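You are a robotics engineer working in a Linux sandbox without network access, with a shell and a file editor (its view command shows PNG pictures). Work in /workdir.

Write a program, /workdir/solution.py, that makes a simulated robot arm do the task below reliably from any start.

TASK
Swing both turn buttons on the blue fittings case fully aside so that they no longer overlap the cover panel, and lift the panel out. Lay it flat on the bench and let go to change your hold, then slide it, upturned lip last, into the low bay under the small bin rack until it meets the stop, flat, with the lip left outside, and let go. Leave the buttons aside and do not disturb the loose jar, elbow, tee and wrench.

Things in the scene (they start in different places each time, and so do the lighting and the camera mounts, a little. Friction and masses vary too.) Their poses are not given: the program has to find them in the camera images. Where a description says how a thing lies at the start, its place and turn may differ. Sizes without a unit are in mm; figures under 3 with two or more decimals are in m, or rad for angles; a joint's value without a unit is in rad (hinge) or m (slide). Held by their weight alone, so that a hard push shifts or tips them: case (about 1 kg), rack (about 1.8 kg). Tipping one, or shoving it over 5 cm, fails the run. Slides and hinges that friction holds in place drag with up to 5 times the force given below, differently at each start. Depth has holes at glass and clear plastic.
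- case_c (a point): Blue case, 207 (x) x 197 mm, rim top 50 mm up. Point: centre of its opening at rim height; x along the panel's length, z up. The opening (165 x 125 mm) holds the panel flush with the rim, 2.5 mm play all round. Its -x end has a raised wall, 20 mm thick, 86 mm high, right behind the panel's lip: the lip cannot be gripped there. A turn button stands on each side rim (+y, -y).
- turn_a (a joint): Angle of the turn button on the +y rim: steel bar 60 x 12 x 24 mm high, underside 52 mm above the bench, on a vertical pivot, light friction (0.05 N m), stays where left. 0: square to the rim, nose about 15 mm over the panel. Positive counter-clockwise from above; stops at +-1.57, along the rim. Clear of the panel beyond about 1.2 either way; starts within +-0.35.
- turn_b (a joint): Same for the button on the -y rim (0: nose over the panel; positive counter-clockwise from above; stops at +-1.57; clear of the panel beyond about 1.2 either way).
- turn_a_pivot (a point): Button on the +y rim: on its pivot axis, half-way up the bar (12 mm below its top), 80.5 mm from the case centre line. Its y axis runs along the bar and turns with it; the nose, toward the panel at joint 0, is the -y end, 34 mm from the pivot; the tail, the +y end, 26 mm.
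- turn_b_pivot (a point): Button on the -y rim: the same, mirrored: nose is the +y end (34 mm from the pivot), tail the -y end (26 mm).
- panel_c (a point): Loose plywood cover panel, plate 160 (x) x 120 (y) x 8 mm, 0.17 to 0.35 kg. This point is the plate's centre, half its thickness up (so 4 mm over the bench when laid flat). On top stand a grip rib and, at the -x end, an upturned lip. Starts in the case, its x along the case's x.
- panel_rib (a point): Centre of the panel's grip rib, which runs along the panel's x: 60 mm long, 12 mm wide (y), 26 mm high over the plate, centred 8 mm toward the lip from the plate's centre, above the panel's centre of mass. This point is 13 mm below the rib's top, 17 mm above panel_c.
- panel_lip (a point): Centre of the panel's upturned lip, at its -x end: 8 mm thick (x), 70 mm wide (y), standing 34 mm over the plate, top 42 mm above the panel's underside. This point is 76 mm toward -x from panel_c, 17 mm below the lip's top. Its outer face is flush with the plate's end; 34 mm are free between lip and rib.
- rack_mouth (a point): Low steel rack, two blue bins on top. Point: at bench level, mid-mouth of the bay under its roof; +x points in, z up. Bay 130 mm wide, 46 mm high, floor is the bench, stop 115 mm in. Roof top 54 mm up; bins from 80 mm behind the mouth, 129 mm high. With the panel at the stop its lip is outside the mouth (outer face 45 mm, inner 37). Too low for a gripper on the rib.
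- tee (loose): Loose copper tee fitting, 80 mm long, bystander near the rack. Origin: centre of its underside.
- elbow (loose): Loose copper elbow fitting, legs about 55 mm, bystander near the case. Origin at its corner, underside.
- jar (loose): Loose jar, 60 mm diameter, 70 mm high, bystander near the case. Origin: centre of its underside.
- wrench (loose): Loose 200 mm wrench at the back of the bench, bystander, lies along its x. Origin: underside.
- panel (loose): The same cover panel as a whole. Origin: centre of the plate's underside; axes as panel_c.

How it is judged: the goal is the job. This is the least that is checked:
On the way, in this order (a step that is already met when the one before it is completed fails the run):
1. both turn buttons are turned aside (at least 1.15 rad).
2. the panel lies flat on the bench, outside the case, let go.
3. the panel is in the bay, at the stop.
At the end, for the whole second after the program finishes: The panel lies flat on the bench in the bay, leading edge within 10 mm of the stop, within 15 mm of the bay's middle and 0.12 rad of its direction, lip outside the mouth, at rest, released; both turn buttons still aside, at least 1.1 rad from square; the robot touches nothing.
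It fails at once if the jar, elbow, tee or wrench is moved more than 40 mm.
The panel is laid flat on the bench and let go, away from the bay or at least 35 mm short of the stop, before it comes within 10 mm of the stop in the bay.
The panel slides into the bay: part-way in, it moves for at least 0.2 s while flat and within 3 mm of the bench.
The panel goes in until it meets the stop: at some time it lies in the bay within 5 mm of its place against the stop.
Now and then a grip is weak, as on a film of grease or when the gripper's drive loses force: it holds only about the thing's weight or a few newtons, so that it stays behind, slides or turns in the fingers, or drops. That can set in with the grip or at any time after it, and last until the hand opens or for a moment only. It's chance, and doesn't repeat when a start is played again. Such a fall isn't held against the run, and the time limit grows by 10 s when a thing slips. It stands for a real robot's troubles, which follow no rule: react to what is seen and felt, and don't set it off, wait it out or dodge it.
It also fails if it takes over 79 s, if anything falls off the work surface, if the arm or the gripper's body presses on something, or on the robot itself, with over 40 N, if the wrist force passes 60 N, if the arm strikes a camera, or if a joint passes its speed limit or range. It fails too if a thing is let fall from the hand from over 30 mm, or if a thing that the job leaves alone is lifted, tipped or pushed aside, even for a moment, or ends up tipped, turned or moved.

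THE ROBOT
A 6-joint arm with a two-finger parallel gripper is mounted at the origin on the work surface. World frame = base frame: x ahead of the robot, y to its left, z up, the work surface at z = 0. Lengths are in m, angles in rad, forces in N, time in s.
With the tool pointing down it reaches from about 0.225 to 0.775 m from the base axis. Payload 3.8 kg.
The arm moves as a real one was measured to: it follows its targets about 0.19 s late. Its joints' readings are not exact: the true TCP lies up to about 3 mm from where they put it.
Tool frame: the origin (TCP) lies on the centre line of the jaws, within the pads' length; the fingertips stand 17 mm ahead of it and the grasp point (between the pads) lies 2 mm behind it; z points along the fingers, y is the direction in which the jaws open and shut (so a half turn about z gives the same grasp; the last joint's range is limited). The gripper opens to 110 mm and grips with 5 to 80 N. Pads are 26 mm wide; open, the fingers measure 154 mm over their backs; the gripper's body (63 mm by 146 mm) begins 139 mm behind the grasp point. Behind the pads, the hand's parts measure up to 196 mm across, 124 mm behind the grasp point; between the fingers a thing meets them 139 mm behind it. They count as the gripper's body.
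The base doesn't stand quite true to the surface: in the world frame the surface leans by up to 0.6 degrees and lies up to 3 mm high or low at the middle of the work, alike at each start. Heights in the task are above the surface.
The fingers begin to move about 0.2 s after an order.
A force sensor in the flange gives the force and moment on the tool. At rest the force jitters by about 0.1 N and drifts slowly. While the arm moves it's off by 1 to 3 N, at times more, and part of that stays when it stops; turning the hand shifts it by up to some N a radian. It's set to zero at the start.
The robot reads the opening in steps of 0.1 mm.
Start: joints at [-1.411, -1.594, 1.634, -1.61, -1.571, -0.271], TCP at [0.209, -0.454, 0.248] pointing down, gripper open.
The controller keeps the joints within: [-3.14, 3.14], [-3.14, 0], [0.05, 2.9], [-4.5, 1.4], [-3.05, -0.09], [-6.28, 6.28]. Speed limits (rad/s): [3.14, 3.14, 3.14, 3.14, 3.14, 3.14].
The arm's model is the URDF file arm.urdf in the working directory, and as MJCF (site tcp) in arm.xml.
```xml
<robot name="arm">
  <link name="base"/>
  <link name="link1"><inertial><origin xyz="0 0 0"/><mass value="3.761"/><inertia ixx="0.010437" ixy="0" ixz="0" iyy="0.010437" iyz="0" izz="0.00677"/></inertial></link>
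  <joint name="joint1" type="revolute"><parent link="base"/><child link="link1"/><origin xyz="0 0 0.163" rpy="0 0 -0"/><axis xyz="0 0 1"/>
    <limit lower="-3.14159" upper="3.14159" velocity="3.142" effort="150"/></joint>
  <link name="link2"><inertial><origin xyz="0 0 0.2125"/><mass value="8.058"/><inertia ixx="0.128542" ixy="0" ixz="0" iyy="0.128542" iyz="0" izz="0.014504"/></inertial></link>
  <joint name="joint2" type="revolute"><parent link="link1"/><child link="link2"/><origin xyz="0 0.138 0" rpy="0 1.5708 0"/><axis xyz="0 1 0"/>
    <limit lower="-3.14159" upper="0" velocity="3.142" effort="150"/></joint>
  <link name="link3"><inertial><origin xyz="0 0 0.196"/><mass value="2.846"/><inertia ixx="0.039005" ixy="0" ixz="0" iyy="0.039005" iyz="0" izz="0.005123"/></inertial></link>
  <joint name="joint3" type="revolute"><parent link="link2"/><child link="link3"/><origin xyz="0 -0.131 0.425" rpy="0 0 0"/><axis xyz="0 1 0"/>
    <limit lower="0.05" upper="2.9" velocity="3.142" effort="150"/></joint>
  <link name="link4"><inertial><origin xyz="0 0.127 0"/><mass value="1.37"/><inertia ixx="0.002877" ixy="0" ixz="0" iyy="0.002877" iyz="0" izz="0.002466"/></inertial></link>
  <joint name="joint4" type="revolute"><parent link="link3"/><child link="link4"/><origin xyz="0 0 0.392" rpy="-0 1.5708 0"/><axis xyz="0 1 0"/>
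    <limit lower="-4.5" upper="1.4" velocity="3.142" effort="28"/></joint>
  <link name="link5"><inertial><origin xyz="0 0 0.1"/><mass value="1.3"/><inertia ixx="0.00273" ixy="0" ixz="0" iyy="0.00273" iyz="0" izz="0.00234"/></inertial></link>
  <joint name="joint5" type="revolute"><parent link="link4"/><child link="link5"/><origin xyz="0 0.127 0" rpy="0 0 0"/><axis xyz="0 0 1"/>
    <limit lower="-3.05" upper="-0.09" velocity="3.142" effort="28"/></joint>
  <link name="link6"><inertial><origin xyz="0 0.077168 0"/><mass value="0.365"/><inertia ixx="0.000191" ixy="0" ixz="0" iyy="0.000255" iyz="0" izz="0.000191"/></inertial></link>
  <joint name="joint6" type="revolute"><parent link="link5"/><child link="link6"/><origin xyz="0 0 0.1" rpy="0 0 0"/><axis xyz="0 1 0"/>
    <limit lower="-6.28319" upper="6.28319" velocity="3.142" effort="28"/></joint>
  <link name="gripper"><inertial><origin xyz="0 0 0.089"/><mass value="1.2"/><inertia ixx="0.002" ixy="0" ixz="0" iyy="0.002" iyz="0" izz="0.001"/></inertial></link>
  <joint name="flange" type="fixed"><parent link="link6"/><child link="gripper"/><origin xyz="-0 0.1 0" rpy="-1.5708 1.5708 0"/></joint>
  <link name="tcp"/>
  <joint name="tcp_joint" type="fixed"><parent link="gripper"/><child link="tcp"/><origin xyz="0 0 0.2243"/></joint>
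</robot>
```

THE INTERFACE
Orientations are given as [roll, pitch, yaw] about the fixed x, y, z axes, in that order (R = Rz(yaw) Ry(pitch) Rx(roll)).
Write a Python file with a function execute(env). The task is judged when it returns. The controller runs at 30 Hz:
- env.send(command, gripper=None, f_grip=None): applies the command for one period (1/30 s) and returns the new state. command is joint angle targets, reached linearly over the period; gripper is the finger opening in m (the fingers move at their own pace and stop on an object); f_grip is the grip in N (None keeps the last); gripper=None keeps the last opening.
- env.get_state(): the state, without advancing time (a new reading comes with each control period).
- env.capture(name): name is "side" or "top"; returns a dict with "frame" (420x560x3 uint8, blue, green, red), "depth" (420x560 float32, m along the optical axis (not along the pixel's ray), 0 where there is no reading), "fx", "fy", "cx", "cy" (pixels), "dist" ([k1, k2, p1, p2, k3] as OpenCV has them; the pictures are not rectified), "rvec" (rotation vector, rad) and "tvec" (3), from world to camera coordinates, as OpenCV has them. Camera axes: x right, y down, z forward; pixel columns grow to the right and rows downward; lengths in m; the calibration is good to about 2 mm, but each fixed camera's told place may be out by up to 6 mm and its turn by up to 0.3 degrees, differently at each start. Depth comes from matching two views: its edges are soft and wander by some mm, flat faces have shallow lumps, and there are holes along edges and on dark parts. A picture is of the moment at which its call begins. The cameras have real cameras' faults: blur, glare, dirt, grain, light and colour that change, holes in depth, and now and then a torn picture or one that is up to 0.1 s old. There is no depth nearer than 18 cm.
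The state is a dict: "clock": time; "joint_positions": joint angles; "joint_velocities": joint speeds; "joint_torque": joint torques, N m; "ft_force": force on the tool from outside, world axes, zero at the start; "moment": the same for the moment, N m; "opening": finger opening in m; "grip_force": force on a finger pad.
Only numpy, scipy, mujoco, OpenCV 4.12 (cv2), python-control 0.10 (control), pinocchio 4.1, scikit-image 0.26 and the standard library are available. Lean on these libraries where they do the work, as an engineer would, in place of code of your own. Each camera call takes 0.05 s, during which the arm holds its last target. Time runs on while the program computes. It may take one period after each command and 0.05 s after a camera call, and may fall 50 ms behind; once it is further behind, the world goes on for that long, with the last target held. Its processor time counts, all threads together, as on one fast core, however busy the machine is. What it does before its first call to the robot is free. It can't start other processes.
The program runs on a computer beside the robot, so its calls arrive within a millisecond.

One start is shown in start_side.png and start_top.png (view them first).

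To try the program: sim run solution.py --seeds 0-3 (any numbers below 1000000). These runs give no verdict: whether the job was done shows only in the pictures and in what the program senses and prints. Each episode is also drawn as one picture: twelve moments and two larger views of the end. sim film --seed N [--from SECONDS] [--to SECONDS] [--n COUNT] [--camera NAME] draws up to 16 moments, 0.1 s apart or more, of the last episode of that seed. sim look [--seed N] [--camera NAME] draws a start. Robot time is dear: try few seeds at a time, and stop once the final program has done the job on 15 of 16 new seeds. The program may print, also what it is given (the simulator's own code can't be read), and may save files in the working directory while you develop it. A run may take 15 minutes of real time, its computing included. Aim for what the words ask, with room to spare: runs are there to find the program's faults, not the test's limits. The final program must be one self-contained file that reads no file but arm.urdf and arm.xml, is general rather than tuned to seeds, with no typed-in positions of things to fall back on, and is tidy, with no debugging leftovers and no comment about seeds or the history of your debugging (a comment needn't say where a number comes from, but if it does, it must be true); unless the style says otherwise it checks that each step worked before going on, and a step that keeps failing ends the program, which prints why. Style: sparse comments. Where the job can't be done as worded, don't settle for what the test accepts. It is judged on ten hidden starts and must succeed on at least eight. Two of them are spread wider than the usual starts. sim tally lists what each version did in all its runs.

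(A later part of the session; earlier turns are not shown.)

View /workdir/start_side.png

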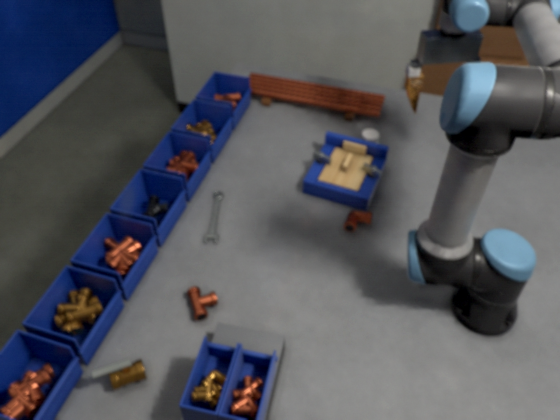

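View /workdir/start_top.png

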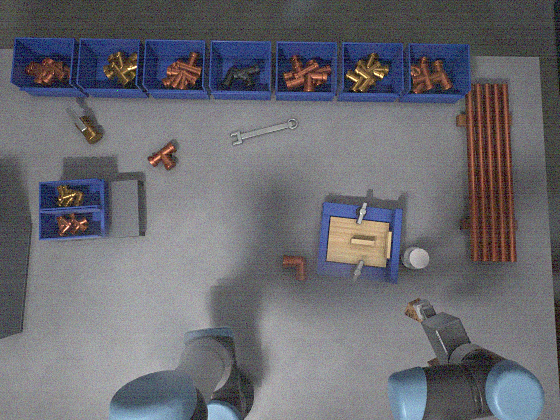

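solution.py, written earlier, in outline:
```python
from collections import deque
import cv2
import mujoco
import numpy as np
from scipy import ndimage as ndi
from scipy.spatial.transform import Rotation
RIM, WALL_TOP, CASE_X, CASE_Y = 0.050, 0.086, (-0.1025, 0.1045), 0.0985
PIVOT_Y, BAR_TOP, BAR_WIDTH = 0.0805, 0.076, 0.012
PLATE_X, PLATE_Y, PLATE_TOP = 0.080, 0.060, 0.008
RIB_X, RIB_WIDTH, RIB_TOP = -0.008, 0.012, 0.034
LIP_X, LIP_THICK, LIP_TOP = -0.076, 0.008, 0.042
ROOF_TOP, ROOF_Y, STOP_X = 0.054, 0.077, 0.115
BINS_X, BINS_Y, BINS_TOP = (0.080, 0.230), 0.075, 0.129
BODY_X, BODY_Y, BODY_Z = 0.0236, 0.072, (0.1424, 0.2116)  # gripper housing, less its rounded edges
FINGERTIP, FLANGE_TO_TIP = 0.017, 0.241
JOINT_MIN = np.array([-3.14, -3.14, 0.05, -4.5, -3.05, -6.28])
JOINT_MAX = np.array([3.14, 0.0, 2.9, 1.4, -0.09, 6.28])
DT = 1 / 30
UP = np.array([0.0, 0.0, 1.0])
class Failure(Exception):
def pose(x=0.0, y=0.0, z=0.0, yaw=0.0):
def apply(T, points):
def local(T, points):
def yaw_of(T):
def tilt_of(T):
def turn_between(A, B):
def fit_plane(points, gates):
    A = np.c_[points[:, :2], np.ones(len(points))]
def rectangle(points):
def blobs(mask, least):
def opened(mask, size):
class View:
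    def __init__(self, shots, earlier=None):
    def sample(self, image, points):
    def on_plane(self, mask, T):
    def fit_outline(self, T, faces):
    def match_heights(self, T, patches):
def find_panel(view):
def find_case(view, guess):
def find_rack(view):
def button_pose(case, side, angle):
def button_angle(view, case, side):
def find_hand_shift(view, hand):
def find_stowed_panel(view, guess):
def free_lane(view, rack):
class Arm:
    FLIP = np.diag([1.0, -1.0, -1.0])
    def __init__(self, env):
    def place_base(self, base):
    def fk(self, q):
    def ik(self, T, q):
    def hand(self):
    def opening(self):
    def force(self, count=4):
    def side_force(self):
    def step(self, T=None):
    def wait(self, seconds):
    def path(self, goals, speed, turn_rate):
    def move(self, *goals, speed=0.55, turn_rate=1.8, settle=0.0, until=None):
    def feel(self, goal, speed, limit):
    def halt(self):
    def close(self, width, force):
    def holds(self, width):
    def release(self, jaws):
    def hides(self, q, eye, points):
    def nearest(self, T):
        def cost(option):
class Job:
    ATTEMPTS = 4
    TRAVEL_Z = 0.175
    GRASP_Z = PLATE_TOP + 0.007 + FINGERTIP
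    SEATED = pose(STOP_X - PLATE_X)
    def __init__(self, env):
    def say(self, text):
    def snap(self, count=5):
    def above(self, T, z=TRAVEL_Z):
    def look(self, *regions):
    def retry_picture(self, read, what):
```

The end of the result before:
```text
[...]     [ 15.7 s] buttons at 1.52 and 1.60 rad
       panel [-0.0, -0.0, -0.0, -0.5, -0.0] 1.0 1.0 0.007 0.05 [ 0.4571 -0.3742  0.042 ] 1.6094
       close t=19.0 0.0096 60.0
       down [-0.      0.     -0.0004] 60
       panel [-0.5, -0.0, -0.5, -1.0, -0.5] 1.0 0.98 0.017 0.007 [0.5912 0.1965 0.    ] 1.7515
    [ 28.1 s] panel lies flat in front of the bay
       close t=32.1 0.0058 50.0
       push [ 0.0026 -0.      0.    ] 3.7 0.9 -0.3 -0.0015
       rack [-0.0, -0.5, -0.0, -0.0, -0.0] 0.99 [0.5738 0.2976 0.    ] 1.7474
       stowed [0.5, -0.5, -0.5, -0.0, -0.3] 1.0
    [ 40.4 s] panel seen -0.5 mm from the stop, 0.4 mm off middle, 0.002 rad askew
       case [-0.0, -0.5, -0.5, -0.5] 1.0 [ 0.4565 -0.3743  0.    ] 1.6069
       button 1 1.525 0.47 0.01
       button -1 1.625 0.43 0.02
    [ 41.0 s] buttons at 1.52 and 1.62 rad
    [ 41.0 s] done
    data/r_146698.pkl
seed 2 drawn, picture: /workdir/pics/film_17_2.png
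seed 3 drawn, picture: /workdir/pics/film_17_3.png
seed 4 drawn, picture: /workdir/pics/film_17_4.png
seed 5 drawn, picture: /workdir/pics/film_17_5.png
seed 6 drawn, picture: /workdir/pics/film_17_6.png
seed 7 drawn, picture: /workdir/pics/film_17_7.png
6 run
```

```bash
cd /workdir; cat > inj.py <<'E'

_carry = Job.carry_panel
def carry(self, hold):
    Job.carry_panel = _carry
    arm, p0, step = self.arm, self.arm.hand[:3, 3].copy(), self.arm.step
    d = {162811: 0.0, 141190: 0.012, 141590: 0.05, 143101: 0.11}.get(int(abs(SHOTS[0][1][0]['tvec'][0]) * 1e6), 0.16)
    def s(T=None):
        if np.linalg.norm(arm.hand[:2, 3] - p0[:2]) >= d:
            arm.jaws = 0.018; step(T); step(); step(); step(); arm.jaws = 0.0; arm.step = step; print('DROP', arm.state['clock'])
        else: step(T)
    arm.step = s
    _carry(self, hold)
Job.carry_panel = carry
E
cat dev.py inj.py > drop.py; sim run drop.py --seeds 2-5 | grep -v -E '^ +(button|case|rack|hand|room)'
```

```bash
cd /workdir; cat > t5.py <<'E'
from solution import *
import pickle,glob,re,sys
rng=np.random.default_rng(0);v,u=np.indices((420,560))
def mod(shots,kind,c):
    g=np.exp(-((u-c[0])**2+(v-c[1])**2)/2/30**2)[...,None]
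    f={'x1.3':lambda I:I*1.3,'x1.15b':lambda I:I*[1.3,1.15,1.05],'x.4':lambda I:I*.4+rng.normal(0,6,I.shape),'glare':lambda I:I+120*g,'dirt':lambda I:I*(1-.75*g)+.75*g*[120,135,150]}[kind]
    return [dict(s,frame=np.clip(f(s['frame'].astype(float)),0,255).astype(np.uint8)) for s in shots]
def err(A,B):return 'NONE' if B is None else '%.1f/%.0f'%(np.linalg.norm(A[:3,3]-B[:3,3])*1000,1000*np.linalg.norm(turn_between(A,B)))
def px(V,T):q=V.R@T[:3,3]+V.t;return q[:2]/q[2]*V.focal+V.centre+rng.normal(0,20,2)
for f in re.findall(r'data/\S+pkl',open('r1.log').read()):
    S=pickle.load(open(f,'rb'))[0];V=View(S[0][1]);P=find_panel(V);C=find_case(V,P);R=find_rack(V);P2=find_panel(View(S[-3][1],V))
    h=find_hand_shift(View(S[1][1],V),S[1][2])
    if P2 is None: continue
    for k in('x1.3','x1.15b','x.4','glare','dirt'):
        W=View(mod(S[0][1],k,px(V,P)));h2=find_hand_shift(View(mod(S[1][1],k,np.array([277,260])+rng.normal(0,20,2)),V),S[1][2]);B=View(mod(S[2][1],k,px(V,P)),V);C2=find_case(B,C)
        print(f[7:13],k,'P',err(P,find_panel(W)),'C',err(C,find_case(W,P)),'R',err(R,find_rack(View(mod(S[0][1],k,px(V,R@pose(.08,0,.05)))))),'P2',err(P2,find_panel(View(mod(S[-3][1],k,px(V,P2)),V))),'H',None if h2 is None else (np.linalg.norm(h-h2)*1000).round(1),[None if a is None else round(float(a),2) for a in [button_angle(X,C,s) for X in(W,B) for s in(1,-1)]])
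E
python3 t5.py
```

```text
seed 2: ran (46.65 s, 0.05 s of it while the program computed)
  peaks (forces smoothed over 0.04 s; joint_speed as a share of its limit): {'wrist_N': 9.37, 'joint_speed': 0.49}
  printed:
       panel [-0.5, 0.2, -0.5, 1.0, 0.5] 0.98 1.0 0.015 0.0504 [ 0.592  -0.2323  0.042 ] 1.3616
    [  2.6 s] buttons at -0.28 and -0.33 rad
       close t=5.8 0.0097 40.0
       close t=11.3 0.0098 39.9
    [ 14.9 s] buttons at -1.55 and -1.50 rad
       panel [-0.0, -0.0, -0.5, 1.0, 0.5] 1.0 0.99 0.007 0.0502 [ 0.5918 -0.2325  0.042 ] 1.3582
       close t=18.3 0.0096 60.0
    DROP 19.25
       panel [-0.0, 0.5, -0.0, 1.0, 1.0] 0.99 0.98 0.004 0.0502 [ 0.5921 -0.2323  0.042 ] 1.3605
    [ 21.6 s] panel did not arrive in front of the bay
       close t=25.0 0.0096 60.0
       down [ 0.     -0.      0.0004] 60
       panel [1.0, -0.0, 1.0, -0.0, -0.0] 1.0 0.97 0.024 0.0081 [0.4815 0.1693 0.    ] 1.3986
    [ 33.1 s] panel lies flat in front of the bay
       close t=37.2 0.0058 50.0
       push [-0.0001  0.     -0.0001] 4.3 0.7 -1.7 0.0013
       stowed [1.0, 0.5, 0.5, -0.3, -0.3] 1.0
    [ 44.7 s] panel seen 0.1 mm from the stop, -0.0 mm off middle, -0.001 rad askew
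    [ 45.4 s] buttons at -1.58 and -1.50 rad
    [ 45.4 s] done
    data/r_162811.pkl
seed 3: stopped at 51.40 s: the program stopped with an error, or used up its computing time (51.4 s, 0.05 s of it while the program computed)
  peaks (forces smoothed over 0.04 s; joint_speed as a share of its limit): {'wrist_N': 9.08, 'joint_speed': 0.59}
  printed:
    Traceback (most recent call last):
      File "/workdir/drop.py", line 696, in execute
        import pickle; name = 'data/r_%d.pkl' % int(abs(SHOTS[0][1][0]['tvec'][0]) * 1e6); pickle.dump((SHOTS, np.array(LOG), job.rack), open(name, 'wb')); print(name)  #DBG
                                                                                           ~~~~~~~~~~~^^^^^^^^^^^^^^^^^^^^^^^^^^^^^^^^^^^^^^^^^^^^^^^^^^^^
    OSError: [Errno 27] File too large
       panel [0.5, 0.2, 0.5, 1.5, -0.0] 0.96 1.0 0.006 0.0498 [ 0.5473 -0.2249  0.042 ] 1.5255
    [  2.6 s] buttons at -0.35 and 0.05 rad
       close t=5.8 0.0097 40.0
       close t=11.5 0.0098 39.8
    [ 15.4 s] buttons at -1.55 and 1.55 rad
       panel [0.5, 0.5, 0.5, 1.5, 1.0] 1.0 0.99 0.008 0.0497 [ 0.547  -0.2261  0.042 ] 1.5203
       close t=18.8 0.0096 60.0
    DROP 20.2833
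       panel [0.5, -0.0, 0.5, 0.5, 3.0] 0.98 0.98 0.017 0.0579 [ 0.5447 -0.1706  0.0499] 1.4529
    [ 22.5 s] panel did not arrive in front of the bay
       close t=25.7 0.0096 30.0
       panel [-0.0, -0.0, -0.0, -0.0, 2.0] 0.99 1.0 0.017 0.0581 [ 0.545  -0.1706  0.0501] 1.4588
    [ 27.9 s] panel did not arrive in front of the bay
       close t=31.1 0.0081 60.0
       down [ 0.     -0.0001  0.0007] 60
       panel [0.5, -0.0, 0.5, 1.0, 0.5] 1.0 1.0 0.027 0.0082 [0.5105 0.0918 0.    ] 1.5764
    [ 38.6 s] panel lies flat in front of the bay
       close t=42.7 0.0052 50.0
       push [0.002  0.     0.0004] 3.8 0.3 -1.5 -0.0009
       stowed [1.0, 0.5, -0.0, -0.3, -0.3] 1.0
    [ 50.7 s] panel seen -0.1 mm from the stop, -1.2 mm off middle, -0.013 rad askew
    [ 51.4 s] buttons at -1.58 and 1.55 rad
    [ 51.4 s] done
seed 4: ran (47.65 s, 0.05 s of it while the program computed)
  peaks (forces smoothed over 0.04 s; joint_speed as a share of its limit): {'wrist_N': 4.05, 'joint_speed': 0.49}
  printed:
       panel [-0.0, -0.0, -0.0, -0.5, -0.5] 0.96 1.0 0.01 0.0502 [ 0.5498 -0.2116  0.042 ] 1.3581
    [  2.6 s] buttons at -0.10 and -0.28 rad
       close t=5.7 0.0097 40.0
       close t=11.4 0.0098 39.9
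    [ 15.1 s] buttons at -1.53 and -1.55 rad
       panel [-0.0, -0.0, -0.0, -0.0, -1.0] 1.0 0.98 0.008 0.0498 [ 0.5468 -0.214   0.042 ] 1.361
       close t=18.5 0.0096 60.0
    DROP 20.25
       panel [-0.0, -0.0, -0.5, 0.5, -0.0] 0.95 0.97 0.216 0.0563 [ 0.5259 -0.0911  0.0485] 1.4366
    [ 22.5 s] panel did not arrive in front of the bay
       close t=25.8 0.0096 60.0
       down [ 0.0001 -0.0001  0.0027] 60
       panel [-0.0, -0.0, -0.0, -0.5, -0.5] 1.0 1.0 0.032 0.0073 [0.4772 0.1766 0.    ] 1.5554
    [ 32.9 s] panel lies flat in front of the bay
       close t=37.0 0.0058 50.0
       push [0.0052 0.     0.    ] 3.9 0.7 -1.8 -0.004
       stowed [0.7, -0.0, -0.0, -0.5, -0.0] 1.0
    [ 45.7 s] panel seen -1.5 mm from the stop, -0.6 mm off middle, 0.007 rad askew
    [ 46.4 s] buttons at -1.53 and -1.58 rad
    [ 46.4 s] done
    data/r_141590.pkl
seed 5: ran (47.52 s, 0.05 s of it while the program computed)
  peaks (forces smoothed over 0.04 s; joint_speed as a share of its limit): {'wrist_N': 6.67, 'joint_speed': 0.49}
  printed:
       panel [-0.0, -0.0, -0.5, -0.5, -0.5] 0.96 0.99 0.009 0.0497 [ 0.5275 -0.3039  0.042 ] 1.1796
    [  2.6 s] buttons at 0.32 and -0.33 rad
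       close t=5.8 0.0098 39.9
       close t=11.3 0.0098 40.0
    [ 14.7 s] buttons at 1.47 and -1.50 rad
       panel [-0.5, -0.0, -0.5, -0.5, -0.5] 1.0 0.98 0.013 0.0496 [ 0.5255 -0.301   0.042 ] 1.1549
       close t=17.9 0.0083 60.0
    DROP 19.8833
       panel [-0.0, -0.0, -0.0, -0.0, -0.0] 1.0 0.99 0.011 0.0073 [0.5246 0.0111 0.    ] 1.4512
    [ 22.1 s] panel did not arrive in front of the bay
       close t=25.7 0.0083 60.0
       down [ 0.      0.     -0.0002] 60
       panel [-0.0, -0.0, -0.0, -0.5, -0.5] 1.0 1.0 0.013 0.0074 [0.5266 0.1266 0.    ] 1.4356
    [ 33.2 s] panel lies flat in front of the bay
       close t=37.2 0.0052 50.0
       push [ 0.0036  0.0001 -0.0001] 4.4 0.6 -1.9 -0.0024
       stowed [0.5, -0.0, -0.0, -0.0, -0.3] 1.0
    [ 45.5 s] panel seen -0.9 mm from the stop, -0.4 mm off middle, 0.004 rad askew
    [ 46.2 s] buttons at 1.47 and -1.50 rad
    [ 46.2 s] done
    data/r_143101.pkl
seed 2 drawn, picture: /workdir/pics/film_21_2.png
seed 3 drawn, picture: /workdir/pics/film_21_3.png
seed 4 drawn, picture: /workdir/pics/film_21_4.png
seed 5 drawn, picture: /workdir/pics/film_21_5.png
4 run
```

```text
162811 x1.3 P 0.6/2 C 0.0/0 R 0.6/1 P2 NONE H 0.0 [-0.28, -0.33, -1.58, -1.5]
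162811 x1.15b P 0.0/1 C 0.0/0 R 0.6/0 P2 0.0/0 H 0.0 [-0.28, -0.33, -1.58, -1.5]
162811 x.4 P 0.0/0 C 0.2/0 R 0.0/0 P2 0.2/0 H 0.2 [-0.28, -0.33, -1.58, -1.48]
162811 glare P NONE C 0.0/0 R 0.3/2 P2 NONE H 0.2 [-0.28, -0.35, -1.58, -1.48]
162811 dirt P 0.6/0 C 0.1/0 R 0.2/1 P2 0.1/1 H 0.3 [-0.3, -0.38, -1.58, -1.48]
Traceback (most recent call last):
  File "/workdir/t5.py", line 11, in <module>
    S=pickle.load(open(f,'rb'))[0];V=View(S[0][1]);P=find_panel(V);C=find_case(V,P);R=find_rack(V);P2=find_panel(View(S[-3][1],V))
      ~~~~~~~~~~~^^^^^^^^^^^^^^
_pickle.UnpicklingError: pickle data was truncated
```

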